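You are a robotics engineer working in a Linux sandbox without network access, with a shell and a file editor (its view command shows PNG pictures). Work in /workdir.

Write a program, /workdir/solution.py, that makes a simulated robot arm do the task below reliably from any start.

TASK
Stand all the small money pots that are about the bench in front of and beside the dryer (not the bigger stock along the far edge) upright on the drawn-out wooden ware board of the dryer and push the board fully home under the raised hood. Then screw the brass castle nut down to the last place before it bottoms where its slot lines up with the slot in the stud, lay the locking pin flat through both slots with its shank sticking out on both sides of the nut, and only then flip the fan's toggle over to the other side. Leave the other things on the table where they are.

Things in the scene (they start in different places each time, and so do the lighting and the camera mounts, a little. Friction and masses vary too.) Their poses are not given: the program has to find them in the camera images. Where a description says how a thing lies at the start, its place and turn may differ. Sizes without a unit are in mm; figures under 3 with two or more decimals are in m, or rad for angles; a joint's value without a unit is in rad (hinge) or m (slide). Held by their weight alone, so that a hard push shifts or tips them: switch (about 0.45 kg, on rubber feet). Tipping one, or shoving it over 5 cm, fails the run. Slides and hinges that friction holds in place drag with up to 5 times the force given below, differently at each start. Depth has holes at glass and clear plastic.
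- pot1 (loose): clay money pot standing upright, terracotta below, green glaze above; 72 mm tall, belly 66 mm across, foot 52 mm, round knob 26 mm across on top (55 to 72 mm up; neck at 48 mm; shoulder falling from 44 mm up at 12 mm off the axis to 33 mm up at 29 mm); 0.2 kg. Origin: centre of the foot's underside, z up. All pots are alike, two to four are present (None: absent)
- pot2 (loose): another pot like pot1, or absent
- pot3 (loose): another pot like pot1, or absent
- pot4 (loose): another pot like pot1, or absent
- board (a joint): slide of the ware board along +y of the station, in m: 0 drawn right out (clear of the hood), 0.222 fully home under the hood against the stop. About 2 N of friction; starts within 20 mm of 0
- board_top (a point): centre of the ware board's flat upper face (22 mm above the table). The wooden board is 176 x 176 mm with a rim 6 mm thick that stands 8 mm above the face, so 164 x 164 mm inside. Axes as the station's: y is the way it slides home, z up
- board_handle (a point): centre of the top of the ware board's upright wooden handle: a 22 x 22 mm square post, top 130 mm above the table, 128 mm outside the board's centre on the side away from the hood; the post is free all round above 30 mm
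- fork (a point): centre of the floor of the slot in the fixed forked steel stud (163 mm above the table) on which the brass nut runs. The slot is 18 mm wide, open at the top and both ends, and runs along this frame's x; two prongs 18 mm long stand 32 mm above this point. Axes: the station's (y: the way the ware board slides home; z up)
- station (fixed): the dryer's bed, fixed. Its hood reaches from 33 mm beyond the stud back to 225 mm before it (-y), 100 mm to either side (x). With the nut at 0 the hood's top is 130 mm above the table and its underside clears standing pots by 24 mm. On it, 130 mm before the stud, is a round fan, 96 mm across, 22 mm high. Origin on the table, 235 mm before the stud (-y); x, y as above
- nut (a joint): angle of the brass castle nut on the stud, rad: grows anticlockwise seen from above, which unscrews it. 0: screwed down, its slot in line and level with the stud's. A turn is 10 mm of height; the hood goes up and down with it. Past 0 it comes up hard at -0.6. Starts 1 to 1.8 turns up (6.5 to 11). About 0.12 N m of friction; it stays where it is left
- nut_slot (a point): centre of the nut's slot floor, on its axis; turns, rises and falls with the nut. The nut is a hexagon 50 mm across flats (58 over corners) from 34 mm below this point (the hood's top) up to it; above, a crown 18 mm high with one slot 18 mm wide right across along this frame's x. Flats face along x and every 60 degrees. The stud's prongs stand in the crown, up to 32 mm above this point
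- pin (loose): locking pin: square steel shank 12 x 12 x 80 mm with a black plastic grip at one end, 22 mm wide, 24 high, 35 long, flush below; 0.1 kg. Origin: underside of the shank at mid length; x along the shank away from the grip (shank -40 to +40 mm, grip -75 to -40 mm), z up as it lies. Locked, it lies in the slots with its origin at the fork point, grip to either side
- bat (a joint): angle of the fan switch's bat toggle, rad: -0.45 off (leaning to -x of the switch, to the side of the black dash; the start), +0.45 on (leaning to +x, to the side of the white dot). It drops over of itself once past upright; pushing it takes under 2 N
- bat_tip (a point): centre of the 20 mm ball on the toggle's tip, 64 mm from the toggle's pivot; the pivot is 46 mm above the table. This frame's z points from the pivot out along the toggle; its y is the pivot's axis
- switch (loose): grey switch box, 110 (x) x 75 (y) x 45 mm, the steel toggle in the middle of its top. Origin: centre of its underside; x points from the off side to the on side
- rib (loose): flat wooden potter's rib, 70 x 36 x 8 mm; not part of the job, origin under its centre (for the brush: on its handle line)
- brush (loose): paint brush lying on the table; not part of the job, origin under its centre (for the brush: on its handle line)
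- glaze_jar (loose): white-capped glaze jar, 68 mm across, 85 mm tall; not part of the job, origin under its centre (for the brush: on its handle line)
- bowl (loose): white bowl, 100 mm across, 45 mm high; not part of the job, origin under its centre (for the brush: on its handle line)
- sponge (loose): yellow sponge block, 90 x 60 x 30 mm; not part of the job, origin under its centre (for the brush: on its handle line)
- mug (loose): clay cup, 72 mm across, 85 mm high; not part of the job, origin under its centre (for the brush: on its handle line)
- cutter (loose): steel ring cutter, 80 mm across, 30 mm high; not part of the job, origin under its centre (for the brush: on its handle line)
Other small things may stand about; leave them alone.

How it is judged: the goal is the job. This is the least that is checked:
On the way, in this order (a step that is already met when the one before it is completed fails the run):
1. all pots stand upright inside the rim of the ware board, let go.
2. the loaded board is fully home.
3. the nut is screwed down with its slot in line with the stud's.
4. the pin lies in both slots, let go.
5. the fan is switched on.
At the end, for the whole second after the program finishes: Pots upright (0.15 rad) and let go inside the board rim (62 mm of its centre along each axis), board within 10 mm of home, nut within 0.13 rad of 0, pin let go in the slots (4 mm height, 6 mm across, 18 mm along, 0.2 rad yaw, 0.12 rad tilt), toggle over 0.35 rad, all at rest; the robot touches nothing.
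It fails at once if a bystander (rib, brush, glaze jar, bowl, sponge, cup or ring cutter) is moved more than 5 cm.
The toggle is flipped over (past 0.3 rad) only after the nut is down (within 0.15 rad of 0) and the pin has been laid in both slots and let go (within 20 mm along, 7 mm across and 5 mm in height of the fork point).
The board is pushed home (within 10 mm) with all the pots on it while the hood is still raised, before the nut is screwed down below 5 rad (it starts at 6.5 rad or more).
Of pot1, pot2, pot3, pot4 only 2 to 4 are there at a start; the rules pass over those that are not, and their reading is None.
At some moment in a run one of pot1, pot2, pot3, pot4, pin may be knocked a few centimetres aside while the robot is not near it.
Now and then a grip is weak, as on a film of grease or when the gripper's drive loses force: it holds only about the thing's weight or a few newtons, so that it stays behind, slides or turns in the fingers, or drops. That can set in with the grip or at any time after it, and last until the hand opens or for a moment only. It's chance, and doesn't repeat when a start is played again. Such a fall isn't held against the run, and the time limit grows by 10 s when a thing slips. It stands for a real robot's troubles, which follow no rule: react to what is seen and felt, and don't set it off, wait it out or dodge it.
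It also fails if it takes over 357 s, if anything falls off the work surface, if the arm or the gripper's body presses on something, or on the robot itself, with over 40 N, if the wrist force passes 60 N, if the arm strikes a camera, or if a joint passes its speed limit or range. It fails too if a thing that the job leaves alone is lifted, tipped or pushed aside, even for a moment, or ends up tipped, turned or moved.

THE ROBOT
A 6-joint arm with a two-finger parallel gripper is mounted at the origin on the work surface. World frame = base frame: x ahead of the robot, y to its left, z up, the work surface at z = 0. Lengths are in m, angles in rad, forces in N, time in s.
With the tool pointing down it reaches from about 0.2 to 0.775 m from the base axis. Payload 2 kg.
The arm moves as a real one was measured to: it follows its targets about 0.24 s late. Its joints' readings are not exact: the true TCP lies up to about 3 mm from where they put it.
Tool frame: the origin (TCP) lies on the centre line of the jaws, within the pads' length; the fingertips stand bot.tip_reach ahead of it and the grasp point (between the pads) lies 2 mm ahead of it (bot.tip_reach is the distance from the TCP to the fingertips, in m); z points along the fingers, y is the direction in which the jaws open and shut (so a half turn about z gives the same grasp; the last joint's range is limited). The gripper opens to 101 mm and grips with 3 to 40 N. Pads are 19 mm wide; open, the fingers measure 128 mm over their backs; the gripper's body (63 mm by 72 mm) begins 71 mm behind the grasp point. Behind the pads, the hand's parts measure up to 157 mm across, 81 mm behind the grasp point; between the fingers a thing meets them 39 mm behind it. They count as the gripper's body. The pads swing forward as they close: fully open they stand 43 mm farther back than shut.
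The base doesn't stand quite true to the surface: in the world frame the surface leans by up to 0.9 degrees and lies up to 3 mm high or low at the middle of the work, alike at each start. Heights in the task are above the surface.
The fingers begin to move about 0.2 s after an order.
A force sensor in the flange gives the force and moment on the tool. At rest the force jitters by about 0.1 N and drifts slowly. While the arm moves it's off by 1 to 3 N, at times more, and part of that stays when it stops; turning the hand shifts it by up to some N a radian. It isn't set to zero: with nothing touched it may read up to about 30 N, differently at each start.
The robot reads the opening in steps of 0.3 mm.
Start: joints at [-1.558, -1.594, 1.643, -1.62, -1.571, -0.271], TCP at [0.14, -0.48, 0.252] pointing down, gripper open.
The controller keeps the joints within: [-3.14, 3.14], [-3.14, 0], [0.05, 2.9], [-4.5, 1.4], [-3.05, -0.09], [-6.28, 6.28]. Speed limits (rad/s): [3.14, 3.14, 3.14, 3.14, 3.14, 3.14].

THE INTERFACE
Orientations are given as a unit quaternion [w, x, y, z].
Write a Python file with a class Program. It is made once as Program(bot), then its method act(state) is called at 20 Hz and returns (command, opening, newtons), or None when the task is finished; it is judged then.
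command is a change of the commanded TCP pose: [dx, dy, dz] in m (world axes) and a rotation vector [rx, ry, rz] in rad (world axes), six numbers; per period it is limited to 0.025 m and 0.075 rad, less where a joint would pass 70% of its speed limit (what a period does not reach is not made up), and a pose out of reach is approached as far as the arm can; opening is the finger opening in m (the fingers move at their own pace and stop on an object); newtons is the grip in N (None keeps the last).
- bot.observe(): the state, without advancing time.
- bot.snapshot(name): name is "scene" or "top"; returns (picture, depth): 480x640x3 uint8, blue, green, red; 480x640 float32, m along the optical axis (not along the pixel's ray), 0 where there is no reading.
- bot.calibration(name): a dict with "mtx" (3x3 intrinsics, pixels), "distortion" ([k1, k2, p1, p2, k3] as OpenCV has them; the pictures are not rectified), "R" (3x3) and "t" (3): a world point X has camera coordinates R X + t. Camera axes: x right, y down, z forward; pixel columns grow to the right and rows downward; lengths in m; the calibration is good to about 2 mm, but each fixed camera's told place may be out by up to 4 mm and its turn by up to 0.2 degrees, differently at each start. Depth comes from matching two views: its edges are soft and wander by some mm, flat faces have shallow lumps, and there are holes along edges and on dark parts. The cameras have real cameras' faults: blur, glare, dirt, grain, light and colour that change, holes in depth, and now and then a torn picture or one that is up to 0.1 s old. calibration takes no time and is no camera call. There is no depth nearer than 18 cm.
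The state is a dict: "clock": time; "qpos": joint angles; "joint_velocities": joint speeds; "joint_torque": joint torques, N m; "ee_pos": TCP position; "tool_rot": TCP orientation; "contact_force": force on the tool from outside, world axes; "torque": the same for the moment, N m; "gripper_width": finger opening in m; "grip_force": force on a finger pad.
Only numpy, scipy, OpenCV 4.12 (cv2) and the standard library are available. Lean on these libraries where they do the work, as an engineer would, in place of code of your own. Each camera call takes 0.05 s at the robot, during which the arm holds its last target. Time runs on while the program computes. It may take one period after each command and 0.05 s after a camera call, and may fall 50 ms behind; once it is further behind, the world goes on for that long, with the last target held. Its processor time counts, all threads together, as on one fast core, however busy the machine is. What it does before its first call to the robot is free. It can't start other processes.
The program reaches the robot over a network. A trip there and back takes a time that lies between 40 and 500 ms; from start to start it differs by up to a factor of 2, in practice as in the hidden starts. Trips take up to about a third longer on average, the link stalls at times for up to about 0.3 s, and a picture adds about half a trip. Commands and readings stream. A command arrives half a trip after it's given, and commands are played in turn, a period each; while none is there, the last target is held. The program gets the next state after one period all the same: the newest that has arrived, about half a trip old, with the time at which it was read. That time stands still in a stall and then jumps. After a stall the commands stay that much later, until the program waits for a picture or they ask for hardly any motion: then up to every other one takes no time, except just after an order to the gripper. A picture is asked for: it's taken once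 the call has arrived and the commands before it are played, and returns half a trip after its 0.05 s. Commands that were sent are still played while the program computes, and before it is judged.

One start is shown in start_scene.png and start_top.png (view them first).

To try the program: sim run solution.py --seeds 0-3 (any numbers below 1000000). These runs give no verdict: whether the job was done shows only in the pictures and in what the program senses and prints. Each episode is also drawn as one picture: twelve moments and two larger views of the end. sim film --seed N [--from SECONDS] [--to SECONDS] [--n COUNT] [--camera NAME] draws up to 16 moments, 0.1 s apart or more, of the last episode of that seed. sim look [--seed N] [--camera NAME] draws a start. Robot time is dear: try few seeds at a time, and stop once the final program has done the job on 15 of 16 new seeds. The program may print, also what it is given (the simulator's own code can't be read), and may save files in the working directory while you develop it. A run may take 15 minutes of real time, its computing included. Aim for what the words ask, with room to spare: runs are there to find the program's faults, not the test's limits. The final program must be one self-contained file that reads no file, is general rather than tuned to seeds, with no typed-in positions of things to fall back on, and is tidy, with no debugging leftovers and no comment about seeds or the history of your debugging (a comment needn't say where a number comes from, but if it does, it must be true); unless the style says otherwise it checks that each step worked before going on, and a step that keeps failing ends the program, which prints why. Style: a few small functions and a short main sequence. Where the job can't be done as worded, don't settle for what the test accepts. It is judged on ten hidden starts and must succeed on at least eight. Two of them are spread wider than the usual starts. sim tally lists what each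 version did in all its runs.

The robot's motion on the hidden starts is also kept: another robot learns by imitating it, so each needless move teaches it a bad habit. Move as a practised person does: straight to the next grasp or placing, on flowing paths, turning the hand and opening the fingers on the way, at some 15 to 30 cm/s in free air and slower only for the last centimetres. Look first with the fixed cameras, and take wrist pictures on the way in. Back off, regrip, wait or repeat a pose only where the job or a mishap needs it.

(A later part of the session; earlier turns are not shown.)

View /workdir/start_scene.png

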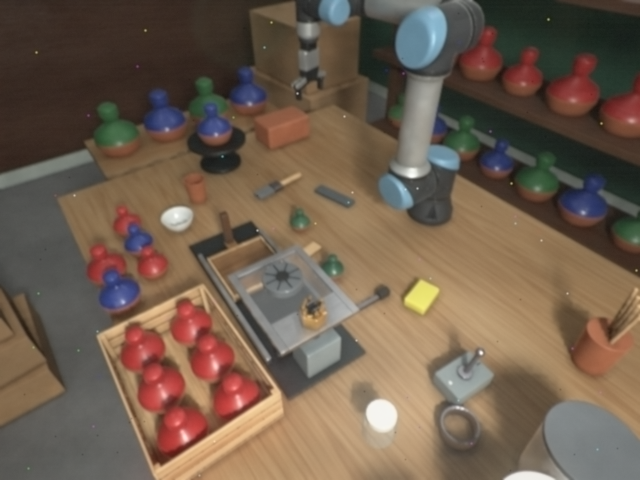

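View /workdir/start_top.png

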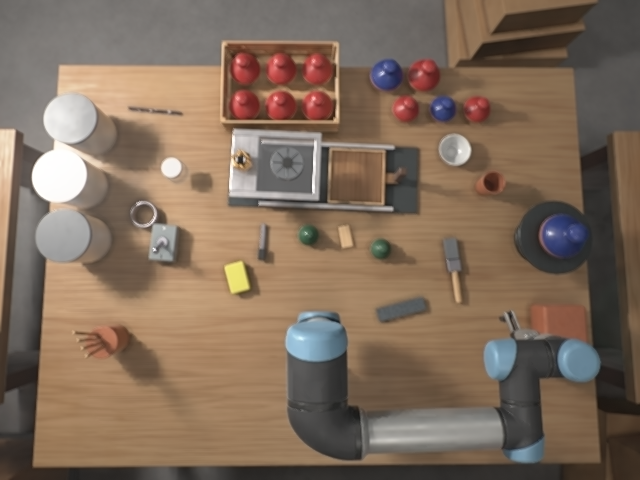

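```bash
cd /workdir && ls && cat solution.py | sed -n 1,600p
```

```bash
cd /workdir && sed -n 600,1200p solution.py
```

```text
data
dev.py
exp1.py
go.sh
grab.py
inj.sh
lg.py
nutfit.py
p_arm.py
p_debug.py
p_drop.py
p_inject.py
p_job.py
p_prog.py
p_vision.py
pics
pk.py
shots.py
solution.py
start_scene.png
start_top.png
t.py
u.py
v.py
vis0.py
with_prints.py
"""Load the pottery dryer, screw its nut down, pin it and switch the fan on.

All poses are in the bench frame: the base frame levelled to the work surface.
"""
from collections import deque

import cv2
import numpy as np
from scipy import ndimage, optimize
from scipy.spatial.transform import Rotation

cv2.setNumThreads(1)

# Lean and height of the work surface in the base frame, measured by touch.
LEAN = Rotation.from_rotvec([0.0075, -0.0095, 0.0])
BENCH_ORIGIN = np.array([0.0, 0.0, -0.0013])

# The dryer, in the station's frame.
STUD_Y, FORK_Z, PRONG = 0.235, 0.163, 0.032
HOOD_Z, LEAD = 0.130, 0.010 / (2 * np.pi)
NUT_STOP, SIXTH = -0.6, np.pi / 3
BOARD_OUT_Y, BOARD_Z, TRAVEL = -0.117, 0.022, 0.222
HANDLE_Y, HANDLE_Z = -0.128, 0.130

CELL = 0.003  # grid of the plan-view searches


class Failed(Exception):
    """A step that could not be done."""


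# ---------------------------------------------------------------- geometry

def place(pose, points):
    """Points given in the frame (x, y, yaw), in the bench frame."""
    c, s = np.cos(pose[2]), np.sin(pose[2])
    return np.asarray(points, float) @ [[c, s, 0], [-s, c, 0], [0, 0, 1]] + [pose[0], pose[1], 0]


def local(pose, points):
    """The inverse of place."""
    return place((0, 0, -pose[2]), np.asarray(points) - [pose[0], pose[1], 0])


def nearest(angle, to, period):
    """The angle, shifted by whole periods, that lies nearest to another."""
    return angle + period * np.round((to - angle) / period)


def gap(a, b):
    """The distance in plan between two points."""
    return np.hypot(a[0] - b[0], a[1] - b[1])


def box(xs, ys, zs):
    return np.array([(x, y, z) for x in xs for y in ys for z in zs])


def rings(*levels, y=0.0):
    """Points on level circles (radius, height) about one upright axis."""
    a = np.linspace(0, 2 * np.pi, 20, endpoint=False)
    return np.vstack([np.c_[r * np.cos(a), y + r * np.sin(a), z + 0 * a] for r, z in levels])


# ----------------------------------------------------------------- cameras

class Camera:
    def __init__(self, bot, name):
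        cal = bot.calibration(name)
        self.bot, self.name = bot, name
        self.mtx, self.distortion = cal["mtx"], cal["distortion"]
        self.rot = cal["R"] @ LEAN.as_matrix()
        self.eye = -self.rot.T @ (cal["R"] @ BENCH_ORIGIN + cal["t"])
        pixels = np.mgrid[:640, :480].T.reshape(-1, 1, 2).astype(np.float32)
        rays = cv2.convertPointsToHomogeneous(cv2.undistortPoints(pixels, self.mtx, self.distortion))
        self.rays = (rays.reshape(480, 640, 3) @ self.rot).astype(np.float32)
        self.warp = None

    def pixels(self, points):
        q = (points - self.eye) @ self.rot.T
        q = q[..., :2] / q[..., 2:]
        r2 = (q * q).sum(-1, keepdims=True)
        q = q * (1 + self.distortion[0] * r2 + self.distortion[1] * r2 * r2)
        return q * self.mtx.diagonal()[:2] + self.mtx[:2, 2]

    def points(self, height):
        """Where each pixel's ray reaches the given height."""
        return self.eye + self.rays * ((height - self.eye[2]) / self.rays[..., 2])[..., None]

    def measure_warp(self, height):
        """The smooth error of the heights, from the bare bench."""
        x, y, _ = np.moveaxis(self.points(0.0), -1, 0)
        bench = (abs(height) < 0.025) & (x > 0.1) & (x < 0.8) & (abs(y) < 0.65)
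        x, y = x.clip(0.1, 0.8), y.clip(-0.65, 0.65)
        basis = np.dstack([x ** 0, x, y, x * x, x * y, y * y])
        a, b = basis[bench][::23], height[bench][::23]
        fit = optimize.least_squares(lambda p: a @ p - b, np.zeros(6), lambda p: a, loss="cauchy", f_scale=0.003)
        return (basis @ fit.x).astype(np.float32)

    def look(self, count=1):
        colours, depths = map(np.array, zip(*[self.bot.snapshot(self.name) for _ in range(count)]))
        readings = (depths > 0).sum(0, dtype=np.float32)
        depth = depths.sum(0) / np.where(readings > 0, readings, np.nan)
        height = np.float32(self.eye[2]) + self.rays[..., 2] * depth
        if self.warp is None:
            self.warp = self.measure_warp(height)
        return View(self, colours.mean(0, dtype=np.float32), height - self.warp)


class View:
    """A picture as maps of height and of colour relative to the bench around each pixel."""

    def __init__(self, camera, colour, height):
        self.camera, self.colour = camera, colour
        self.hole = np.isnan(height)
        height = np.nan_to_num(height)
        around = cv2.blur(height, (7, 7)) / np.maximum(cv2.blur((~self.hole).astype(np.float32), (7, 7)), 1e-3)
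        self.height = np.where(self.hole, around, height)
        logs = np.log(cv2.GaussianBlur(colour, (0, 0), 0.6) + 10)
        bare = ~self.hole & (abs(self.height) < 0.006)
        bare = (bare & (logs[..., 2] > np.median(logs[::8, ::8, 2][bare[::8, ::8]]) - 0.6)).astype(np.float32)
        sums = cv2.resize(cv2.merge([*cv2.split(logs * bare[..., None]), bare]), (80, 60), interpolation=cv2.INTER_AREA)
        sums = cv2.GaussianBlur(sums, (0, 0), 4) + 0.01 * sums.mean((0, 1))
        bench = cv2.resize(sums[..., :3] / sums[..., 3:], (640, 480))
        tint = np.maximum(bench[..., 2] - bench[..., 0], 0.15)
        blue, green, red = cv2.split(logs - bench)
        self.grey = (blue - red) / tint  # 0 on wood, about 1 on grey things
        share = np.clip((bench[..., 1] - bench[..., 0]) / tint, 0.4, 0.75)
        green = (green - share * red - (1 - share) * blue) / tint
        self.green = np.minimum(green, 0.7 * self.grey)  # about 0 on wood, grey and yellow things
        self.dark = -(blue + green + red) / 3

    def at_height(self, z, tolerance):
        """+1 where a pixel lies at this height, -1 where it is far from it, 0 in holes."""
        return (2 * np.exp(-0.5 * ((self.height - z) / tolerance) ** 2) - 1) * ~self.hole

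    def below(self, z, tolerance):
        return vote(self.height, z + tolerance, z - tolerance) * ~self.hole

    def hidden(self, top):
        """Pixels in which something higher than top is in the way."""
        return cv2.dilate((self.height > top + 0.025).astype(np.uint8), np.ones((3, 3))) > 0

    def sample(self, image, points):
        return cv2.remap(image.astype(np.float32), self.camera.pixels(points).astype(np.float32), None, cv2.INTER_LINEAR)


def vote(value, no, yes):
    """-1 at the value no, rising to +1 at the value yes."""
    return np.clip(2 * (value - no) / (yes - no) - 1, -1, 1)


def search(views, layers, top, centre, reach, yaws=(0.0,)):
    """Match a template in plan view; returns the best (score, pose) pairs.

    A layer is (height, footprint(x, y), votes(view)). Hidden pixels abstain.
    """
    pad = 30
    nx, ny = (np.broadcast_to(reach, 2) / CELL).astype(int) + pad
    x, y = np.mgrid[-nx:nx + 1, -ny:ny + 1] * CELL + np.reshape(centre[:2], (2, 1, 1))
    seen = [~view.hidden(top) for view in views]
    plans = [sum(view.sample(votes(view) * mask, np.dstack([x, y, z + 0 * x])) for view, mask in zip(views, seen))
             for z, _, votes in layers]
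    offsets = np.moveaxis(np.mgrid[-pad:pad + 1, -pad:pad + 1, :1][..., 0], 0, -1) * CELL
    scores = []
    for yaw in yaws:
        u, v, _ = np.moveaxis(local((0, 0, yaw), offsets), -1, 0)
        masks = [footprint(u, v).astype(np.float32) for _, footprint, _ in layers]
        votes = np.array([cv2.matchTemplate(plan, mask / mask.sum(), cv2.TM_CCORR) for plan, mask in zip(plans, masks)])
        scores.append(0.6 * votes.mean(0) + 0.4 * votes.min(0))
    best = np.max(scores, 0) / len(views)
    peaks = sorted(zip(*np.nonzero(best == ndimage.maximum_filter(best, 25))), key=lambda ij: -best[ij])[:8]
    return [(best[i, j], np.array([x[i + pad, j + pad], y[i + pad, j + pad], yaws[np.argmax([s[i, j] for s in scores])]]))
            for i, j in peaks]


class Patch:
    """The part of a view around a thing, to which the thing's outline is fitted.

    An outline is a list of (label, points): convex parts, drawn in order.
    """

    def __init__(self, view, outline, channels, zoom=3, margin=7):
        self.camera, self.zoom = view.camera, zoom
        points = np.vstack([part for _, part in outline])
        uv = self.camera.pixels(points)
        self.corner = np.clip(uv.min(0) - margin, 0, [630, 470]).astype(int)
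        u1, v1 = np.maximum(uv.max(0).astype(int) + margin + 1, self.corner + 2)
        crop = np.s_[self.corner[1]:v1, self.corner[0]:u1]
        grow = lambda image: cv2.resize(image[crop].astype(np.float32), None, fx=zoom, fy=zoom)
        self.seen = grow(view.hidden(points[:, 2].max())) < 0.5
        self.channels = [grow(image)[self.seen].astype(float) for image in channels(view)]

    def unexplained(self, outline):
        """Variance left within the outline's regions, less a constant."""
        labels = np.zeros(self.seen.shape, np.uint8)
        uv = (self.camera.pixels(np.vstack([part for _, part in outline])) - self.corner + 0.5) * self.zoom - 0.5
        ends = np.cumsum([len(part) for _, part in outline])
        for (label, _), corners in zip(outline, np.split((uv * 16).astype(np.int32), ends)):
            cv2.fillConvexPoly(labels, cv2.convexHull(corners), label, cv2.LINE_8, 4)
        labels = labels[self.seen].astype(np.intp)
        counts = np.bincount(labels) + 1e-9
        return -sum((np.bincount(labels, values) ** 2 / counts).sum() for values in self.channels)


def fit(views, outline, start, steps, channels, **options):
    """The parameters near start for which outline(parameters) explains the views best."""
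    start, steps = np.asarray(start, float), np.asarray(steps)
    patches = [Patch(view, outline(start), channels, **options) for view in views]

    def cost(u):
        parts = outline(start + u * steps)
        return sum(patch.unexplained(parts) for patch in patches)

    n = len(start)
    simplex = np.vstack([np.zeros(n), np.eye(n)]) - 0.25
    result = optimize.minimize(cost, np.zeros(n), method="Nelder-Mead",
                               options={"initial_simplex": simplex, "xatol": 0.08, "fatol": np.inf, "maxfev": 40 * n})
    return start + result.x * steps


# ---------------------------------------------------------- finding things

def rect(x0, x1, half):
    return lambda x, y: (x > x0) & (x < x1) & (abs(y) < half)


def border(x0, x1, half, margin, width):
    inner, outer = (rect(x0 - d, x1 + d, half + d) for d in (margin, margin + width))
    return lambda x, y: outer(x, y) & ~inner(x, y)


def annulus(r0, r1):
    return lambda x, y: (np.hypot(x, y) >= r0) & (np.hypot(x, y) < r1)


def posed(pose, outline, base=0.0):
    return [(label, place(pose, part) + [0, 0, base]) for label, part in outline]


def dryer_outline(pose, slide, hood):
    y = BOARD_OUT_Y + slide
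    square = lambda half, zs: box((-half, half), (y - half, y + half), zs)
    return posed(pose, [
        (1, box((-0.110, 0.110), (-0.300, 0.290), (0, 0.006))),
        (2, box((-0.104, -0.092), (-0.225, 0.197), (0.020, 0.026))),
        (2, box((0.092, 0.104), (-0.225, 0.197), (0.020, 0.026))),
        (3, square(0.088, (BOARD_Z, 0.030))),
        (4, square(0.082, (0.030,))),
        (5, box((-0.011, 0.011), (y + HANDLE_Y - 0.011, y + HANDLE_Y + 0.011), (0.030, HANDLE_Z))),
        (6, box((-0.100, 0.100), (0.010, 0.268), (hood - 0.006, hood))),
        (7, box((-0.082, 0.082), (0.030, 0.193), (hood,))),
        (8, rings((0.048, hood + 0.010), (0.048, hood + 0.022), y=0.105)),
        (9, rings((0.016, hood + 0.022), y=0.105)),
        (10, rings((0.027, hood), (0.027, hood + 0.052), y=STUD_Y))])


def dryer_channels(view):
    return [view.dark, 0.5 * view.grey.clip(-1, 2), 0.7 * view.hole]


def hood_height(views, pose):
    """Height of the hood's top, from its end plate and from the fan."""
    x, y = np.mgrid[-0.03:0.03:0.003, -0.02:0.02:0.003]
    heights = [np.median(view.sample(view.height, place(pose, np.dstack([x + cx, y + cy, 0 * x + 0.143 + rise])))) - rise
               for view in views for cx, cy, rise in ((0.06, 0.235, 0), (-0.06, 0.235, 0), (0, 0.105, 0.022))]
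    return float(np.median(heights)) + 0.001


def find_dryer(views):
    """The station's pose, the board's slide and the hood's height.

    The cameras are shifted so that they agree on where the dryer is.
    """
    flat = views[0]
    x, y, _ = np.moveaxis(flat.camera.points(0.144), -1, 0)
    glass = flat.hole & (abs(x - 0.55) < 0.3) & (abs(y) < 0.5)
    blobs, _ = ndimage.label(cv2.morphologyEx(glass.astype(np.uint8), cv2.MORPH_OPEN, np.ones((5, 5))))
    window = blobs == 1 + np.argmax(np.bincount(blobs.ravel(), minlength=2)[1:])
    if window.sum() < 800:
        raise Failed("the dryer's hood is not to be seen")
    centre, _, degrees = cv2.minAreaRect(np.c_[x[window], y[window]].astype(np.float32))
    turns = np.radians(degrees) + np.arange(4) * np.pi / 2
    plate = box(np.linspace(-0.07, 0.07, 8), (0.105, 0.120, 0.135), (0.144,))[None]
    yaw = max(turns, key=lambda a: flat.sample(flat.at_height(0.144, 0.02), place((*centre, a), plate)).sum())
    pose = np.r_[place((*centre, yaw), (0, -0.111, 0))[:2], nearest(yaw, 0, 2 * np.pi)]
    hood = hood_height(views, pose)
    first = fit(views[:1], lambda p: dryer_outline(p, p[3], hood), [*pose, 0.008], (0.004, 0.004, 0.015, 0.008),
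                dryer_channels, zoom=2)
    second = fit(views[1:], lambda p: dryer_outline(p, first[3], hood), first[:3], (0.005, 0.005, 0.008),
                 dryer_channels, zoom=2)
    pose = 0.55 * first[:3] + 0.45 * second
    for view, own in zip(views, (first, second)):
        view.camera.eye += place(pose, (0, 0.1, 0)) - place(own, (0, 0.1, 0))
    return pose, first[3], hood


def board_slide(views, station, hood, slides):
    """Which of these distances the board has gone in."""
    patches = [Patch(view, dryer_outline(station, 0, hood), dryer_channels, zoom=1) for view in views]
    return min(slides, key=lambda s: sum(patch.unexplained(dryer_outline(station, s, hood)) for patch in patches))


def nut_outline(view, station, angle, hood):
    """The faces of the nut and the stud as one camera sees them, far ones first."""
    pose = (*place(station, (0, STUD_Y, 0))[:2], station[2] + angle)
    eye = local(pose, view.camera.eye)[:2]
    floor, top = hood + 0.034, hood + 0.052
    prism = lambda corners, zs: place(pose, [(x, y, z) for x, y in corners for z in zs])
    stud = lambda ys, zs: place(station, box((-0.009, 0.009), STUD_Y + np.array(ys), zs))
    a = (np.arange(7) - 0.5) * SIXTH
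    hexagon = 0.0289 * np.c_[np.cos(a), np.sin(a)]
    quarter = np.array([(22, 9), (18, 17), (0, 23), (0, 18), (16, 9)]) / 1000
    crown = sorted((quarter * (i, j) for i in (-1, 1) for j in (-1, 1)), key=lambda wall: wall.mean(0) @ eye)
    walls = [part for wall in crown for part in ((9, prism(wall, (floor, top))), (10, prism(wall, (top,))))]
    return [(1, place(station, box((-0.1, 0.1), (0.193, 0.268), (hood,)))),
            *[(2 + k, prism(hexagon[k:k + 2], (hood, floor))) for k in range(6) if hexagon[k:k + 2].sum(0) @ eye > 0],
            (8, prism(hexagon, (floor,))), *walls[:4],
            (11, stud((-0.014, 0.014), (floor, FORK_Z + PRONG))),
            *[(12, stud((0.009 * s, 0.014 * s), (FORK_Z + PRONG,))) for s in (-1, 1)], *walls[4:]]


def nut_angle(views, station, hood):
    """The nut's angle: its slot's direction, on the half turn that suits the hood's height."""
    by_height = (hood - HOOD_Z) / LEAD
    angles = by_height + np.linspace(-0.5, 0.5, 49) * np.pi
    cost = 0
    for view in views:
        patch = Patch(view, nut_outline(view, station, 0, hood)[1:], lambda v: [0.7 * v.dark, v.grey.clip(-2, 1.2)],
                      zoom=4, margin=3)
        cost += np.array([patch.unexplained(nut_outline(view, station, a, hood)) for a in angles])
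    return angles[np.argmin(ndimage.gaussian_filter1d(cost, 1.0))]


POT = [(1, rings((0.026, 0), (0.033, 0.018), (0.033, 0.026))),
       (2, rings((0.033, 0.026), (0.029, 0.033), (0.012, 0.045))),
       (2, rings((0.010, 0.045), (0.013, 0.057), (0.013, 0.064), (0.007, 0.072)))]
PIN_AXIS = [(-0.072, 0, 0), (0.040, 0, 0)]
PIN = [(1, box((-0.040, 0.040), (-0.006, 0.006), (0, 0.012))),
       (2, box((-0.075, -0.040), (-0.011, 0.011), (0, 0.024)))]


def match_pots(views, centre, reach, base=0.0):
    """Scores and places of upright pots that stand at the height base."""
    green = lambda view: vote(view.green, 0.05, 0.35)
    layers = [(base + 0.062, annulus(0, 0.010), lambda view: view.at_height(base + 0.062, 0.012)),
              (base + 0.062, annulus(0, 0.010), green),
              (base + 0.037, annulus(0.012, 0.027), lambda view: view.at_height(base + 0.040, 0.014)),
              (base + 0.037, annulus(0.012, 0.027), green),
              (base + 0.020, annulus(0.042, 0.050), lambda view: view.below(base + 0.025, 0.010))]
    return search(views, layers, base + 0.072, centre, reach)


def fit_pot(views, spot, others):
    """The centre of the foot of the pot at about this spot, which may have others close by."""
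    others = [other for other in others if 0.03 < gap(other, spot) < 0.12]
    outline = lambda xy: [(label, part + pot) for label, part in POT for pot in (*others, (*xy, spot[2]))]
    channels = lambda view: [view.green.clip(0, 0.6), 0.25 * view.grey.clip(0, 1.2)]
    return np.r_[fit(views, outline, spot[:2], (0.004, 0.004), channels), spot[2]]


def match_pin(views, centre, reach, base=0.0, yaws=np.arange(36) * np.pi / 18):
    """Scores and poses of pins that lie at the height base."""
    grip, shank = rect(-0.073, -0.042, 0.009), rect(-0.036, 0.038, 0.005)
    side = lambda sign: lambda x, y: rect(-0.025, 0.040, 0.003)(x, y - sign * 0.016)
    layers = [(base + 0.022, grip, lambda view: vote(view.dark, -0.25, 0.25)),
              (base + 0.022, grip, lambda view: view.at_height(base + 0.020, 0.010)),
              (base + 0.011, shank, lambda view: view.at_height(base + 0.010, 0.010)),
              (base + 0.006, border(-0.075, 0.040, 0.011, 0.010, 0.008), lambda view: view.below(base + 0.011, 0.005))]
    if base == 0:
        grey, wood = (lambda view: vote(view.grey, 0.1, 0.5)), (lambda view: vote(view.grey, 0.7, 0.3))
        layers += [(0.022, grip, grey), (0.011, shank, grey), (0.006, side(1), wood), (0.006, side(-1), wood),
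                   (0.012, border(-0.075, 0.040, 0.011, 0.006, 0.006), wood)]
    return search(views, layers, base + 0.04, centre, reach, yaws)


def fit_pin(views, guess, base=0.0):
    """The pin's (x, y, yaw, height of its underside)."""
    channels = lambda view: [view.grey.clip(-0.2, 1.2), view.dark, (view.height - base).clip(-0.01, 0.025) / 0.04]
    return np.r_[fit(views, lambda p: posed(p, PIN, base), guess, (0.003, 0.003, 0.08), channels, margin=4), base]


def points_near(view, pose, xs, half, lowest):
    """The seen points above the height lowest, in a strip along the pose's x axis, in its frame."""
    high = ~view.hole & (view.height > lowest)
    points = local(pose, view.camera.points(view.height)[high])
    return points[rect(*xs, half)(points[:, 0], points[:, 1])]


def pin_held_level(view, pin):
    """Whether the far half of the shank is where it would be on a level pin."""
    shank = points_near(view, pin, (0.005, 0.045), 0.015, pin[3] - 0.014)
    return (shank[:, 2] < pin[3] + 0.025).sum() > 25


def grip_offset(view, pin):
    """How far (along, across, up) the pin's grip is from where it is with the pin locked; None if it is not near."""
    grip = points_near(view, pin, (-0.095, -0.039), 0.025, FORK_Z + 0.008)
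    if len(grip) < 40:
        return None
    return np.r_[np.median(grip[:, :2], 0) + (0.055, 0), np.percentile(grip[:, 2], 80) - FORK_Z - 0.023]


def pin_seated(view, pin):
    """Whether the pin's grip is beside the nut, at the height it has only when the shank lies in both slots."""
    offset = grip_offset(view, pin)
    return offset is not None and (abs(offset) < (0.010, 0.008, 0.007)).all()


def match_switch(views, centre, reach):
    lid = rect(-0.052, 0.052, 0.035)
    layers = [(0.045, lid, lambda view: view.at_height(0.045, 0.010)),
              (0.045, lid, lambda view: vote(view.grey, 0.1, 0.6)),
              (0.045, border(-0.055, 0.055, 0.0375, 0.006, 0.012), lambda view: view.below(0.030, 0.010))]
    return search(views, layers, 0.045, centre, reach, np.arange(18) * np.pi / 18)


def switch_outline(pose, lean=None):
    parts = [(1, box((-0.055, 0.055), (-0.0375, 0.0375), (0.002, 0.045))), (2, box((-0.055, 0.055), (-0.0375, 0.0375), (0.045,)))]
    if lean is not None:
        tip = np.array([0.064 * np.sin(lean), 0, 0.046 + 0.064 * np.cos(lean)])
        ball = rings((0.005, -0.009), (0.010, -0.002), (0.010, 0.002), (0.005, 0.009)) + tip
        parts += [(3, np.vstack([rings((0.005, 0.046)), rings((0.005, 0)) + tip])), (3, ball)]
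    return posed(pose, parts)


def fit_switch(views, guess):
    channels = lambda view: [view.grey.clip(-0.2, 1.2), 0.5 * view.dark, view.height.clip(0, 0.045) / 0.045]
    return fit(views, switch_outline, guess, (0.004, 0.004, 0.08), channels)


def toggle_side(views, pose):
    """Positive if the toggle leans to +x of the pose, negative if to -x."""
    def risen(view, lean):
        points = np.vstack([rings((0.004, 0)) + [r * np.sin(lean), 0, 0.046 + r * np.cos(lean)] for r in (0.05, 0.058, 0.066)])
        standing = (view.height > 0.062) * (view.height < 0.125) + 0.5 * view.hole
        return view.sample(standing, place(pose, points)[None]).mean()
    return np.mean([risen(view, 0.45) - risen(view, -0.45) for view in views])


def clutter(view):
    """Points on everything that stands on the bench, the robot left out."""
    height = cv2.medianBlur(view.height, 3)
    robot = cv2.dilate((height > 0.23).astype(np.uint8), np.ones((13, 13))) > 0
    points = view.camera.points(height)[(height > 0.016) & ~robot]
    return points[(points[:, 0] < 0.8) & (np.hypot(points[:, 0], points[:, 1]) > 0.2) & (abs(points[:, 1]) < 0.8)]


def distance_to_line(points, a, b):
    """Distance in plan from points to the segment from a to b."""
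    a, span = np.asarray(a)[:2], np.subtract(b[:2], a[:2])
    along = np.clip((points[:, :2] - a) @ span / (span @ span + 1e-12), 0, 1)
    return np.linalg.norm(points[:, :2] - a - along[:, None] * span, axis=1)


def hand_room(points, pose, tips, opening):
    """The gap between the hand at (x, y, yaw), fingertips at the height tips, and the points."""
    x, y, h = (local(pose, points) - [0, 0, tips]).T
    half_x = np.interp(h, (0.028, 0.032, 0.070, 0.075), (0.010, 0.016, 0.016, 0.032))
    half_y = opening / 2 + np.interp(h, (0.025, 0.045), (0.014, 0.030))
    return np.maximum(abs(x) - half_x, abs(y) - half_y)[h > -0.004].min(initial=1.0)


# --------------------------------------------------------------------- arm

PERIOD = 0.05
FAST, SLOW = 0.28, 0.06  # m/s
TURN_RATE, JOINT_RATE = 1.4, 2.0  # rad/s, of the hand and of the last joint


def up(height):
    return np.array([0, 0, height, 0.0])


class Arm:
    """The commanded pose (x, y, z, yaw) of the downward tool, and what the robot reports.

    Its motions are generators that yield once per control period.
    """

    def __init__(self, bot):
        self.tip_reach = bot.tip_reach
        self.recent = deque(maxlen=6)
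        self.read(bot.observe())
        self.pose = self.at.copy()
        self.sent = self.at.copy()
        self.levelling = LEAN.as_rotvec()
        self.opening, self.newtons = self.width, 15.0

    def read(self, state):
        self.clock, self.width, self.squeeze = state["clock"], state["gripper_width"], state["grip_force"]
        self.force = np.array(state["contact_force"])
        # The sensor's zero wanders as the hand turns, so contacts are told by sudden rises.
        self.recent.append(np.array([self.force[2], state["torque"][2]]))
        self.bump, self.jam = self.recent[-1] - self.recent[0]
        axis = (LEAN.inv() * Rotation.from_quat(state["tool_rot"], scalar_first=True)).apply([1, 0, 0])
        yaw = nearest(np.arctan2(axis[1], axis[0]), state["qpos"][0] - state["qpos"][5], 2 * np.pi)
        self.at = np.r_[LEAN.inv().apply(state["ee_pos"] - BENCH_ORIGIN), yaw]

    def command(self):
        step, self.sent = self.pose - self.sent, self.pose.copy()
        turn, self.levelling = LEAN.apply([0, 0, step[3]]) + self.levelling, 0
        return np.r_[LEAN.apply(step[:3]), turn], self.opening, self.newtons

    def tcp_z(self, tips, width):
        """The TCP's height that puts the fingertips at this height, at this opening."""
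        return tips + self.tip_reach - (0.055 - np.sqrt(0.055 ** 2 - (width / 2 + 0.003) ** 2))

    def yaw_range(self, xy):
        """The yaws that the last joint allows above this place."""
        base = np.arctan2(xy[1], xy[0]) - np.arcsin(0.1333 / np.hypot(*xy[:2]))
        return base - 6.2, base + 6.2

    def near_yaw(self, yaw, xy, period=np.pi):
        low, high = self.yaw_range(xy)
        return nearest(yaw, np.clip(self.pose[3], low + period / 2, high - period / 2), period)

    def glide(self, *legs, ease=0.5, rate=TURN_RATE):
        """Follow legs (pose, speed) in one flowing motion, rounding the corners."""
        poses = np.array([self.pose] + [pose for pose, _ in legs])
        steps = np.diff(poses, axis=0)
        turns, swings = abs(steps[:, 3]), abs(np.diff(np.arctan2(poses[:, 1], poses[:, 0])))
        spans = np.max([np.linalg.norm(steps[:, :3], axis=1) / [speed for _, speed in legs],
                        turns / rate, (turns + swings) / JOINT_RATE], 0)
        times = np.r_[0, np.cumsum(spans + 1e-6)]
        window = np.hanning(round(ease / PERIOD) + 1)[1:-1]
        ticks = np.arange(2 - len(window), times[-1] / PERIOD + len(window)) * PERIOD
        path = [np.convolve(np.interp(ticks, times, axis), window / window.sum(), "valid") for axis in poses.T]
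        for pose in np.transpose(path):
            self.pose = pose.copy()
            yield

    def unless(self, stop, *motions):
        """Make the motions in turn, breaking off if stop(); returns whether they were finished."""
        for motion in motions:
            for _ in motion:
                if stop():
                    return False
                yield
        return True

    def lower(self, goal, speed=0.2, within=0.003):
        """Go down to the goal, slowly at the end; returns False if something is in the way or the load is lost."""
        laden = not self.empty()
        upset = lambda: self.bump > 10 or (laden and self.empty())
        near = goal + up(np.clip(self.pose[2] - goal[2], 0, 0.015))
        if (yield from self.unless(upset, self.glide((near, speed), (goal, min(speed, SLOW))), self.settle(within))):
            return True
        yield from self.glide((np.r_[self.pose[:2], self.at[2], self.pose[3]], FAST), ease=0.1)
        return False

    def rise(self, height):
        yield from self.glide((self.pose + up(height), FAST), ease=0.2)

    def until(self, done, seconds):
        """Hold still until done() or for this long; returns done()."""
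        for _ in range(round(seconds / PERIOD)):
            if done():
                break
            yield
        return done()

    def pause(self, seconds):
        yield from self.until(lambda: False, seconds)

    def settle(self, within):
        """Wait until the hand has caught up with its commanded pose."""
        yield from self.until(lambda: np.abs((self.at - self.pose) * [1, 1, 1, 0.2]).max() < within, 1.5)

    def close(self, newtons):
        """Shut the fingers; returns the width at which they stop."""
        self.opening, self.newtons = 0.0, newtons
        widths = []

        def stopped():
            widths.append((self.clock, self.width))
            earlier = [w for t, w in widths if t < self.clock - 0.08]
            return self.width < 0.003 or bool(earlier and self.squeeze > 0.5 and earlier[-1] - self.width < 0.0005)

        yield from self.until(stopped, 2.0)
        return self.width

    def take(self, newtons):
        """Grip a loose thing, such that the fingers do not snap shut above it if it drops; returns its width."""
        width = yield from self.close(newtons)
        self.opening = max(width - 0.002, 0.0)
        return width

    def empty(self):
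        return self.squeeze < 0.3

    def open(self, opening):
        """Open the fingers, and wait until they have let go."""
        free = min(self.width + 0.003, opening - 0.001)
        self.opening = opening
        if not self.empty():
            yield from self.until(lambda: self.width > free, 2.0)

    def centre_jaws(self, width, rest):
        """Shift along the jaws until they hold a fixed thing of this width evenly; returns the shift."""
```

```text
        """Shift along the jaws until they hold a fixed thing of this width evenly; returns the shift."""
        along = place((0, 0, self.pose[3]), (0, 1, 0))
        push = (self.force - rest) @ along
        play = np.clip(self.width - width, 0, 0.02) / 2 * np.sign(push) if abs(push) > 8 else 0
        shift = along * ((self.at - self.pose)[:3] @ along + play)
        yield from self.glide((self.pose + np.r_[shift, 0], 0.03), ease=0.2)
        if np.linalg.norm(shift) > 0.0015:
            yield from self.pause(0.35)
        return shift[:2]


# --------------------------------------------------------------------- job

KNOB, POST, FLATS, PIN_GRIP = 0.025, 0.022, 0.050, 0.022  # widths between the jaws
KNOB_TIPS, PIN_TIPS = 0.052, 0.0055  # fingertips above the thing's underside
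POT_OPENING, NUT_OPENING = 0.056, 0.074
BENCH = (0.45, 0.0), (0.32, 0.65)  # centre and reach of the part of the bench that is searched
TRIES = 4


def orbit(track):
    """The fixed axis, and the hand's offset from it, from (yaw, x + iy) samples of a hand that turns with a nut."""
    yaws, places = np.array(track).T
    turns = np.exp(1j * yaws)
    spread = turns - turns.mean()
    offset = np.vdot(spread, places - places.mean()) / (np.vdot(spread, spread).real + 0.03)
    return places.mean() - offset * turns.mean(), offset


class Job:
    """What is known of the scene, and the steps of the job."""

    def __init__(self, bot):
        self.arm = Arm(bot)
        self.top, self.scene = Camera(bot, "top"), Camera(bot, "scene")
        self.start = self.arm.pose.copy()
        self.loose, self.loaded, self.pot_count = [], [], 2
        self.clutter = np.empty((0, 3))

    def run(self):
        self.survey()
        yield from self.load_pots()
        yield from self.retry("the board does not go home", self.push_board, self.refind_board)
        yield from self.reach_nut()
        yield from self.retry("the nut does not screw down", self.screw_nut, tries=TRIES + 2)
        yield from self.retry("the pin does not lie in the slots", self.lay_pin, self.refind_pin, tries=TRIES + 1)
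        yield from self.retry("the toggle does not go over", self.flip_toggle)
        print("Done.")

    def retry(self, trouble, step, recover=None, tries=TRIES):
        for attempt in range(tries):
            if attempt and recover:
                yield from recover()
            if (yield from step()):
                return
            print(f"{self.arm.clock:.1f} s: {trouble} yet")
        raise Failed(trouble)

    # ---- knowing the scene

    def look(self, count=2):
        return [self.top.look(count), self.scene.look(count)]

    def survey(self):
        for _ in range(TRIES):
            views = self.look()
            self.station, self.slide, self.hood = find_dryer(views)
            score, pose = match_switch(views, *BENCH)[0]
            if score > 0.35 and self.see_pots(views) and self.see_pin(views, BENCH):
                break
        else:
            raise Failed("the pots, the pin and the switch are not all to be seen")
        self.nut = nut_angle(views, self.station, self.hood)
        self.switch = fit_switch(views, pose)
        self.switch[2] += np.pi * (toggle_side(views, self.switch) > 0)
        self.pin_start = self.pin.copy()
        self.map_clutter(views[0], 2.0)

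    def map_clutter(self, view, radius):
        """Note what stands on the bench within this radius of the pin, other than pots, pin and hood."""
        points = clutter(view)
        x, y, z = local(self.station, points).T
        points = points[~((abs(x) < 0.112) & (abs(y - 0.139) < 0.141) & (z > 0.1))]
        for a, b, size in [(pot, pot, 0.042) for pot in self.loose] + [(*place(self.pin, PIN_AXIS), 0.018)]:
            points = points[distance_to_line(points, a, b) > size]
        near = lambda points: distance_to_line(points, self.pin, self.pin) < radius
        self.clutter = np.vstack([self.clutter[~near(self.clutter)], points[near(points)]])

    def look_from_aside(self, found, point, what):
        """Take the arm out of the cameras' way, to above this point; returns views in which found(views)."""
        yield from self.travel(np.r_[point[:2], 0.25, self.arm.near_yaw(self.arm.pose[3], point)])
        yield from self.arm.settle(0.02)
        for _ in range(3):
            views = self.look()
            if found(views):
                return views
        raise Failed(f"{what} cannot be found")

    def on_dryer(self, x, y, z=0.0):
        return place(self.station, (x, y, z))

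    def support(self, point):
        """The height of what a thing at this place stands on."""
        x, y, _ = local(self.station, (*point[:2], 0))
        if abs(x) < 0.10 and 0.010 < y < 0.268:
            return self.hood
        return BOARD_Z if abs(x) < 0.11 and abs(y - BOARD_OUT_Y - self.slide) < 0.10 else 0.0

    def shift_scene(self, shift):
        """Move all that was seen by what touch says the cameras are out by."""
        for points in (self.station, self.switch, self.pin, self.pin_start, self.top.eye, self.scene.eye,
                       self.clutter, *self.loaded):
            points[..., :2] += shift

    def obstacles(self):
        handle = box((-0.011, 0.011), BOARD_OUT_Y + self.slide + HANDLE_Y + np.array([-0.011, 0.011]), (HANDLE_Z,))
        hood = box(np.linspace(-0.1, 0.1, 21), np.linspace(0.010, 0.268, 27), (self.hood,))
        nut, fan = rings((0.029, FORK_Z + PRONG), y=STUD_Y), rings((0.048, self.hood + 0.022), y=0.105)
        pots = [rings((0.033, 0.035), (0.013, 0.072)) + pot for pot in self.loose + self.loaded]
        return np.vstack([self.clutter, place(self.station, np.vstack([handle, hood, nut, fan])), *pots])

    def route(self, goal, hang=0.017, radius=0.06):
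        """Legs of the lowest arch to the goal that clears everything, with a load hanging this far below the TCP."""
        poses = np.linspace(self.arm.pose, goal, 2 + int(gap(goal, self.arm.pose) / 0.02))
        points = self.obstacles()
        points = points[distance_to_line(points, poses[0], goal) < radius]
        clear = [points[np.linalg.norm(points[:, :2] - pose[:2], axis=1) < radius, 2].max(initial=0.01) for pose in poses]
        poses[:, 2] = np.maximum(poses[:, 2], np.array(clear) + hang + 0.03)
        profile = np.float32([*enumerate(poses[:, 2]), (0, -1), (len(poses) - 1, -1)])
        arch = np.sort(cv2.convexHull(profile, returnPoints=False).ravel())[:-2]
        return [(pose, FAST) for pose in (*poses[arch], goal)]

    def travel(self, goal, opening=None):
        """Take the empty hand to the goal, setting the fingers once it is under way."""
        arm, start = self.arm, self.arm.pose[:2].copy()
        for _ in arm.glide(*self.route(goal)):
            if opening is not None and gap(arm.pose, start) > 0.02:
                arm.opening = opening
            yield
        arm.opening = arm.opening if opening is None else opening

    # ---- pots

    def free_slots(self):
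        """The places on the board that loaded pots leave free, far ones first."""
        slots = [self.on_dryer(0.040 * i, BOARD_OUT_Y + self.slide + 0.040 * j, BOARD_Z)
                 for i, j in ((1, 1), (1, -1), (-1, -1), (-1, 1))]
        return [slot for slot in slots if all(gap(slot, pot) > 0.069 for pot in self.loaded)]

    def see_pots(self, views):
        """Take stock of the pots; returns whether all of them are seen."""
        self.slide = board_slide(views, self.station, self.hood, self.slide + np.linspace(-0.02, 0.02, 21))
        areas = ((0.0, *BENCH), (BOARD_Z, self.on_dryer(0, BOARD_OUT_Y), 0.13), (self.hood, self.on_dryer(0, 0.13), 0.14))
        found = [(score, pose, base) for base, centre, reach in areas for score, pose in match_pots(views, centre, reach, base)
                 if score > 0.18 and self.support(pose) == base]
        spots = []
        for _, pose, base in sorted(found, key=lambda match: -match[0]):
            if len(spots) < 4 and all(gap(spot, pose) > 0.05 for spot in spots):
                spots.append(np.r_[pose[:2], base])
        pots = [fit_pot(views, spot, spots) for spot in spots]
        if len(pots) < self.pot_count:
            return False
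        on_board = lambda pot: abs(local(self.station, pot)[:2] - (0, BOARD_OUT_Y + self.slide))
        self.loose, self.loaded = [], []
        for pot in pots:
            (self.loaded if pot[2] == BOARD_Z and on_board(pot).max() < 0.052 else self.loose).append(pot)
        self.loaded.sort(key=lambda pot: np.linalg.norm(on_board(pot) - 0.040))
        while len(self.free_slots()) < len(self.loose):
            self.loose.append(self.loaded.pop())
        self.pot_count, self.pots_view = len(pots), views[-1]
        return True

    def load_pots(self):
        """Load the pots; ends above the board's handle, having seen them all on the board."""
        mishaps = 0
        while self.loose:
            if not (yield from self.load_pot()):
                mishaps += 1
                print(f"{self.arm.clock:.1f} s: a pot did not get to the board")
                if mishaps > TRIES:
                    raise Failed("the pots do not get to the board")
                yield from self.arm.open(POT_OPENING)
                yield from self.arm.rise(max(0.2 - self.arm.pose[2], 0.03))
                yield from self.refind_pots()
            if not self.loose:
                yield from self.travel(self.handle_grasp() + up(0.05))
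                if not self.see_pots(self.look(1)) or self.loose:
                    yield from self.refind_pots()

    def refind_pots(self):
        if not self.see_pots(self.look()):
            yield from self.look_from_aside(self.see_pots, self.start, "a pot")

    def next_move(self):
        """(pot, slot): a pot that is astray on the board goes first, else the one nearest the hand."""
        free, strays = self.free_slots(), [pot for pot in self.loose if pot[2] == BOARD_Z]
        if not strays:
            return min(self.loose, key=lambda pot: gap(pot, self.arm.pose)), free[-len(self.loose)]
        room = lambda pot, slot: min([0.072] + [gap(slot, other) for other in strays if other is not pot])
        return max(((pot, slot) for pot in strays for slot in free), key=lambda move: (room(*move), -gap(*move)))

    def load_pot(self):
        """Move one pot to the board, or back to where it stood if its slot turns out to be taken."""
        arm = self.arm
        pot, slot = self.next_move()
        self.loose = [other for other in self.loose if other is not pot]
        yaw = arm.near_yaw(self.station[2] + np.pi / 2, slot)
        if not (yield from self.pick_pot(pot, slot, yaw)):
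            return False
        picked = arm.pose.copy()
        if not (yield from self.set_pot_down(np.r_[slot[:2], arm.tcp_z(BOARD_Z + KNOB_TIPS, KNOB), yaw], bool(self.loaded))):
            if not arm.empty():
                yield from self.set_pot_down(picked, False)
            return False
        self.loaded.append(slot)
        yield from arm.open(POT_OPENING)
        return True

    def slot_taken(self, view, slot, pot=None):
        """Whether a pot, other than this one, is seen in the slot's way."""
        return any(score > 0.14 and gap(pose, slot) < 0.062 and (pot is None or gap(pose, pot) > 0.03)
                   for score, pose in match_pots([view], slot, 0.09, BOARD_Z))

    def set_pot_down(self, goal, look_first):
        """Carry the pot to the goal; returns whether it stands there, still in the hand."""
        arm = self.arm
        legs = self.route(goal + up(0.105 if look_first else 0.02), arm.tcp_z(KNOB_TIPS, KNOB), 0.055)
        if look_first:
            if not (yield from arm.unless(arm.empty, arm.glide(*legs))) or self.slot_taken(self.scene.look(), goal):
                return False
            legs = [(goal + up(0.02), 0.2)]
        motions = arm.glide(*legs, (goal + up(0.001), SLOW)), arm.settle(0.002)
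        yield from arm.unless(lambda: arm.empty() or (arm.bump > 10 and gap(arm.at, goal) < 0.02), *motions)
        return not arm.empty() and arm.at[2] < goal[2] + 0.011 and gap(arm.at, goal) < 0.005

    def pot_grasp(self, pot, yaw):
        """The grasp on the knob that is turned least from yaw and leaves the hand room."""
        points, tips = self.obstacles(), pot[2] + KNOB_TIPS
        points = points[distance_to_line(points, pot, pot) < 0.12]
        merit = lambda a: min(hand_room(points, (*pot[:2], a), tips, POT_OPENING), 0.02) - 0.003 * abs(a - yaw)
        return np.r_[pot[:2], self.arm.tcp_z(tips, KNOB), max(yaw + np.arange(-6, 7) * np.pi / 12, key=merit)]

    def spot_pot(self, view, pot):
        """Where the pot stands now, or None. The view in which it was found shows the camera's bias there."""
        found = [(score, pose) for score, pose in match_pots([view], pot, 0.11, pot[2])
                 if score > 0.12 and all(gap(pose, other) > 0.04 for other in self.loose + self.loaded)]
        if not found:
            return None
        score, pose = found[0]
        others = self.loose + self.loaded
        bias = np.clip(fit_pot([self.pots_view], pot, others) - pot, -0.008, 0.008)
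        seen = fit_pot([view], np.r_[pose[:2], pot[2]], others) - bias
        return pot if gap(seen, pot) < 0.006 else seen if score > 0.4 else None

    def pick_pot(self, pot, slot, yaw):
        """Grip the pot by its knob, after checking that neither it nor a pot near its slot has been knocked."""
        yield from self.travel(self.pot_grasp(pot, yaw) + up(0.08), POT_OPENING)
        view = self.scene.look()
        seen = self.spot_pot(view, pot)
        if seen is None or self.slot_taken(view, slot, seen):
            return False
        grasp = self.pot_grasp(seen, yaw)
        if seen is not pot:
            yield from self.travel(grasp + up(0.06))
        return (yield from self.arm.lower(grasp, within=0.008)) and abs((yield from self.arm.take(15)) - KNOB) < 0.006

    # ---- board

    def handle_grasp(self):
        post = self.on_dryer(0, BOARD_OUT_Y + self.slide + HANDLE_Y - 0.002)
        return np.r_[post[:2], self.arm.tcp_z(HANDLE_Z - 0.024, POST), self.arm.near_yaw(self.station[2] + np.pi / 2, post)]

    def push_board(self):
        """Push by the handle with a light grip, which gives when the board meets its stop."""
        arm, grasp = self.arm, self.handle_grasp()
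        if gap(arm.pose, grasp) > 0.006:
            yield from self.travel(grasp + up(0.05), 0.05)
        if not (yield from arm.lower(grasp)):
            return False
        rest = arm.force
        if not -0.004 < (yield from arm.close(11)) - POST < 0.02:
            return False
        self.shift_scene((yield from arm.centre_jaws(POST, rest)))
        ahead = np.r_[place((0, 0, self.station[2]), (0, 1, 0)), 0]
        to_go = TRAVEL - self.slide
        home = arm.pose + ahead * to_go
        self.loaded = []
        drags = [0.0]

        def stopped():
            drag = (rest - arm.force) @ ahead[:3]
            if 0.015 < (home - arm.at) @ ahead < to_go - 0.005:
                drags.append(drag)
            return drag > max(np.median(drags) + 6, 10 if len(drags) > 20 else 15)

        legs = [(home - ahead * min(short, to_go), speed) for short, speed in ((0.02, 0.16), (0.003, 0.04), (-0.010, 0.012))]
        yield from arm.unless(lambda: stopped() or arm.width < POST - 0.006, arm.glide(*legs), arm.pause(0.5))
        if not stopped() or (home - arm.at) @ ahead > 0.006:
            return False
        self.slide = TRAVEL
        yield from arm.open(0.05)
        return True

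    def refind_board(self):
        yield from self.arm.open(0.05)
        yield from self.arm.rise(0.27 - self.arm.pose[2])
        self.slide = board_slide(self.look(), self.station, self.hood, np.linspace(0, TRAVEL, 75))

    # ---- nut

    def nut_grasp(self):
        """A grasp on the flats, with the wrist wound back as far as the turning still to do needs."""
        stud = self.on_dryer(0, STUD_Y)
        low, high = self.arm.yaw_range(stud)
        wound = min(max(low + self.nut - NUT_STOP + 0.9, self.arm.pose[3]), high - SIXTH / 2)
        yaw = nearest(self.station[2] + self.nut + SIXTH / 2, wound, SIXTH)
        return np.r_[stud[:2], self.arm.tcp_z(HOOD_Z + self.nut * LEAD + 0.019, FLATS), yaw]

    def reach_nut(self):
        yield from self.travel(self.nut_grasp() + up(0.05), NUT_OPENING)
        if not (yield from self.arm.lower(self.nut_grasp(), 0.12)):
            raise Failed("the hand does not get down round the nut")

    def grip_nut(self, grasp):
        arm = self.arm
        if np.abs(grasp - arm.pose).max() > 1e-4:
            yield from arm.glide((grasp, SLOW), ease=0.3)
        yield from arm.settle(0.003)
        rest = arm.force
        yield from arm.close(10)
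        yield from arm.centre_jaws(FLATS, rest)
        arm.newtons = 24

    def screw_nut(self):
        """Run the nut down until it bottoms, then turn it back to where the slots line up."""
        arm = self.arm
        if not (yield from self.run_nut_down()):
            yield from arm.open(NUT_OPENING)
            return False
        yield from arm.open(0.064)  # meeting the stop skews the pads on the flats
        self.nut, self.hood = NUT_STOP, HOOD_Z
        grasp = self.nut_grasp()
        grasp[3] = nearest(grasp[3], arm.pose[3] + 0.2, SIXTH)
        yield from self.grip_nut(grasp)
        yield from arm.glide((arm.pose - NUT_STOP * np.array([0, 0, LEAD, 1]), FAST), rate=1.0)
        yield from arm.settle(0.002)
        on_flats = abs(arm.width - FLATS) < 0.001
        self.nut = 0.0 if on_flats else NUT_STOP / 2
        yield from arm.open(NUT_OPENING)
        return on_flats

    def run_nut_down(self):
        """Turn until the nut bottoms (True), or the grip slips or the wrist runs out (False).

        The hand follows the circle that the nut leads it on, which also shows where the stud really is.
        """
        arm = self.arm
        yield from self.grip_nut(self.nut_grasp())
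        start, low = arm.pose[3], arm.yaw_range(arm.pose)[0]
        zero = start - self.nut
        bottomed = lambda: arm.jam > (0.5 if start - arm.at[3] > 0.35 else 0.9)  # setting off also takes torque
        track, rate, tightest, idle = [], 0.0, arm.width, 0
        while not bottomed() and arm.width < tightest + 0.003 and idle < 12:
            tightest = min(tightest, arm.width)
            if arm.width < tightest + 0.001:
                self.nut = arm.at[3] - zero
                track.append((arm.at[3], complex(*arm.at[:2])))
            axis, offset = orbit(track[-120:])
            rate = min(rate + 0.08, TURN_RATE, 0.35 + 3 * max(arm.pose[3] - zero - NUT_STOP - 0.2, 0), 4 * (arm.pose[3] - low))
            idle += rate < 0.05
            arm.pose[2:] -= np.array([LEAD, 1]) * rate * PERIOD
            aim = axis + offset * np.exp(1j * arm.pose[3])
            arm.pose[:2] += np.clip([aim.real, aim.imag] - arm.pose[:2], -0.0005, 0.0005)
            yield
        if len(track) > 40:
            self.shift_scene([axis.real, axis.imag] - self.on_dryer(0, STUD_Y)[:2])
        self.nut += np.pi * (self.nut < NUT_STOP - 0.3)
        return bottomed()

    # ---- pin

    def see_pin(self, views, area, sure=0.45):
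        """Find the pin in this area of the bench or, once the hood is down, on the hood."""
        places = [(0.0, *area)] + [(HOOD_Z, self.on_dryer(0, 0.17), 0.11)] * (self.hood == HOOD_Z)
        found = [(score, pose, base) for base, centre, reach in places for score, pose in match_pin(views, centre, reach, base)
                 if score > sure and self.support(pose) == base]
        if found:
            _, pose, base = max(found, key=lambda match: match[0])
            self.pin, self.pin_view = fit_pin(views, pose, base), views[-1]
        return bool(found)

    def locked_pin(self):
        """The pin's pose in the slots: grip towards the robot, a little past the middle as the grip's end is the heavier."""
        return np.r_[self.on_dryer(0.006, STUD_Y)[:2], self.station[2], FORK_Z]

    def refind_pin(self):
        yield from self.arm.open(0.044)
        yield from self.arm.rise(max(0.22 - self.arm.pose[2], 0.04))
        view, locked, area = self.scene.look(2), self.locked_pin(), (self.pin, 0.2)
        offset = grip_offset(view, locked)
        if offset is not None:
            self.pin, self.pin_view = np.r_[place(locked, offset)[:2], locked[2:]], view
        elif not self.see_pin([view], area, 0.6):
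            yield from self.pin_from_aside(area)

    def pin_from_aside(self, area):
        point = self.pin[:2] + (0.05, -0.27)
        views = yield from self.look_from_aside(lambda views: self.see_pin(views, area, 0.42), point, "the pin")
        self.map_clutter(views[0], 0.13)

    def pin_unmoved(self):
        """Whether the pin looks to the scene camera as it did when it was found."""
        pin, sightings = self.pin, []
        for view in (self.pin_view, self.scene.look()):
            score, pose = match_pin([view], pin, 0.015, pin[3], pin[2] + np.array([-0.15, 0, 0.15]))[0]
            sightings.append((score, place(fit_pin([view], pose, pin[3]), PIN_AXIS)))
        (before, was), (score, now) = sightings
        return score > before - 0.3 and np.linalg.norm(now - was, axis=1).max() < 0.007

    def reach_pin(self):
        """Go above the pin, following it if it has been knocked aside."""
        grasp, opening, _ = self.pin_grasp()
        yield from self.travel(grasp + up(0.11), opening)
        if self.pin_unmoved():
            return
        area = self.pin, 0.13
        if not self.see_pin([self.scene.look(2)], area, 0.6) or self.pin_holds()[0][0] < 0.010:
            yield from self.pin_from_aside(area)
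        grasp, opening, _ = self.pin_grasp()
        yield from self.travel(grasp + up(0.06), opening)

    def pin_holds(self):
        """The roomiest (room, place along the pin, opening) for holding it by the grip, and by the shank."""
        points = self.obstacles()
        points = points[distance_to_line(points, self.pin, self.pin) < 0.16]

        def hold(along, opening, width):
            pose = (*place(self.pin, (along, 0, 0))[:2], self.pin[2])
            return min(hand_room(points, pose, self.pin[3] + PIN_TIPS, opening), (opening - width) / 2, 0.011), along, opening

        grip = [hold(along, opening, PIN_GRIP) for along in (-0.055, -0.050, -0.046) for opening in (0.045, 0.039, 0.033)]
        shank = [hold(along, opening, 0.012) for along in np.arange(-0.02, 0.031, 0.01) for opening in (0.034, 0.026)]
        return [max(holds, key=lambda hold: hold[0]) for holds in (grip, shank)]

    def pin_grasp(self):
        """(grasp, opening, place along the pin): on its grip, or on the shank if the grip is hemmed in."""
        grip, shank = self.pin_holds()
        room, along, opening = grip if grip[0] > min(0.004, shank[0]) else shank
        xy = place(self.pin, (along, 0, 0))[:2]
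        z = self.arm.tcp_z(self.pin[3] + PIN_TIPS, PIN_GRIP)
        if room < -0.002:
            raise Failed("there is no room for the fingers beside the pin")
        return np.r_[xy, z, self.arm.near_yaw(self.pin[2], xy)], opening, along

    def holding(self, pin, grasp, along):
        """The hand's pose that brings the pin, taken from self.pin with this grasp, to the given pose."""
        return np.r_[place(pin, (along, 0, 0))[:2], grasp[2] + pin[3] - self.pin[3], grasp[3] + pin[2] - self.pin[2]]

    def lay_pin(self):
        """Lay the pin in the slots; ends above the toggle, having seen it lie there."""
        arm = self.arm
        yield from self.reach_pin()
        grasp, _, along = self.pin_grasp()
        if not ((yield from arm.lower(grasp, within=0.005)) and 0.008 < (yield from arm.take(25)) < 0.028):
            return False
        locked = self.locked_pin()
        goal = self.holding(locked, grasp, along)
        goal[3] = arm.near_yaw(goal[3], goal, 2 * np.pi)
        if along > -0.04 or not (yield from self.insert_pin(locked, goal)):
            yield from self.put_pin_down(grasp, along)
            return False
        yield from arm.open(0.04)
        yield from self.travel(self.toggle_push()[0] + up(0.06), 0.0)
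        return any(pin_seated(self.scene.look(), locked) for _ in range(2))

    def insert_pin(self, locked, goal):
        """Returns whether the pin was still held level above the slots, and then met nothing on its way down."""
        arm, hover = self.arm, PRONG + 0.024
        legs = self.route(goal + up(hover), goal[2] - FORK_Z, 0.09)
        return ((yield from arm.unless(arm.empty, arm.glide(*legs), arm.settle(0.01)))
                and any(pin_held_level(self.scene.look(), locked + [0, 0, 0, hover]) for _ in range(2))
                and ((yield from arm.lower(goal + up(0.001), SLOW, 0.0015)) or arm.empty()))

    def put_pin_down(self, grasp, along):
        """Lay a badly held pin on a clear spot, swinging down about its tip in case it hangs."""
        arm = self.arm
        if arm.empty():
            return
        points = self.obstacles()
        heading = self.pin[2] + arm.pose[3] - grasp[3]
        spots = [np.r_[self.pin_start[:2] + (x, y), heading, 0.004] for x, y, _ in box(*[np.linspace(-0.08, 0.08, 5)] * 2, (0,))]
        spot = max(spots, key=lambda spot: min(distance_to_line(points, *place(spot, PIN_AXIS)).min(), 0.06)
                   - 0.05 * gap(spot, self.pin_start))
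        length = 0.040 - along
        arc = [self.holding(spot, grasp, 0.040 - length * np.cos(a)) + up(length * np.sin(a)) for a in np.linspace(1.5, 0, 6)]
        yield from arm.glide(*self.route(arc[0] + up(0.02), grasp[2] - self.pin[3] + length, 0.09))
        arm.newtons = 6
        yield from arm.unless(lambda: arm.bump > 12, arm.glide(*[(pose, 0.08) for pose in arc]), arm.settle(0.003))
        self.pin = spot

    # ---- toggle

    def toggle_push(self):
        """Where the shut fingers start and end the push that takes the toggle past upright."""
        start, end = place(self.switch, [(-0.062, 0, 0), (-0.005, 0, 0)])[:, :2]
        rest = self.arm.tcp_z(0.094, 0.0), self.arm.near_yaw(self.switch[2], start)
        return np.r_[start, rest], np.r_[end, rest]

    def flip_toggle(self):
        arm = self.arm
        start, end = self.toggle_push()
        away = (start + end) / 2 + up(0.07)
        yield from arm.glide((start + up(0.06), FAST), (start, 0.15), (end, 0.07), ease=0.4)
        yield from arm.glide((away, 0.2))
        yield from arm.settle(0.02)
        views = [self.scene.look()]
        if toggle_side(views, self.switch) > 0.3:
            return True
        views = [self.scene.look(2)]
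        self.switch = fit_switch(views, self.switch)
        return toggle_side(views, self.switch) > 0.3


class Program:
    def __init__(self, bot):
        self.job = Job(bot)
        self.steps = self.job.run()

    def act(self, state):
        self.job.arm.read(state)
        try:
            next(self.steps)
        except StopIteration:
            return None
        except Failed as reason:
            print("Stopped:", reason)
            return None
        return self.job.arm.command()
```

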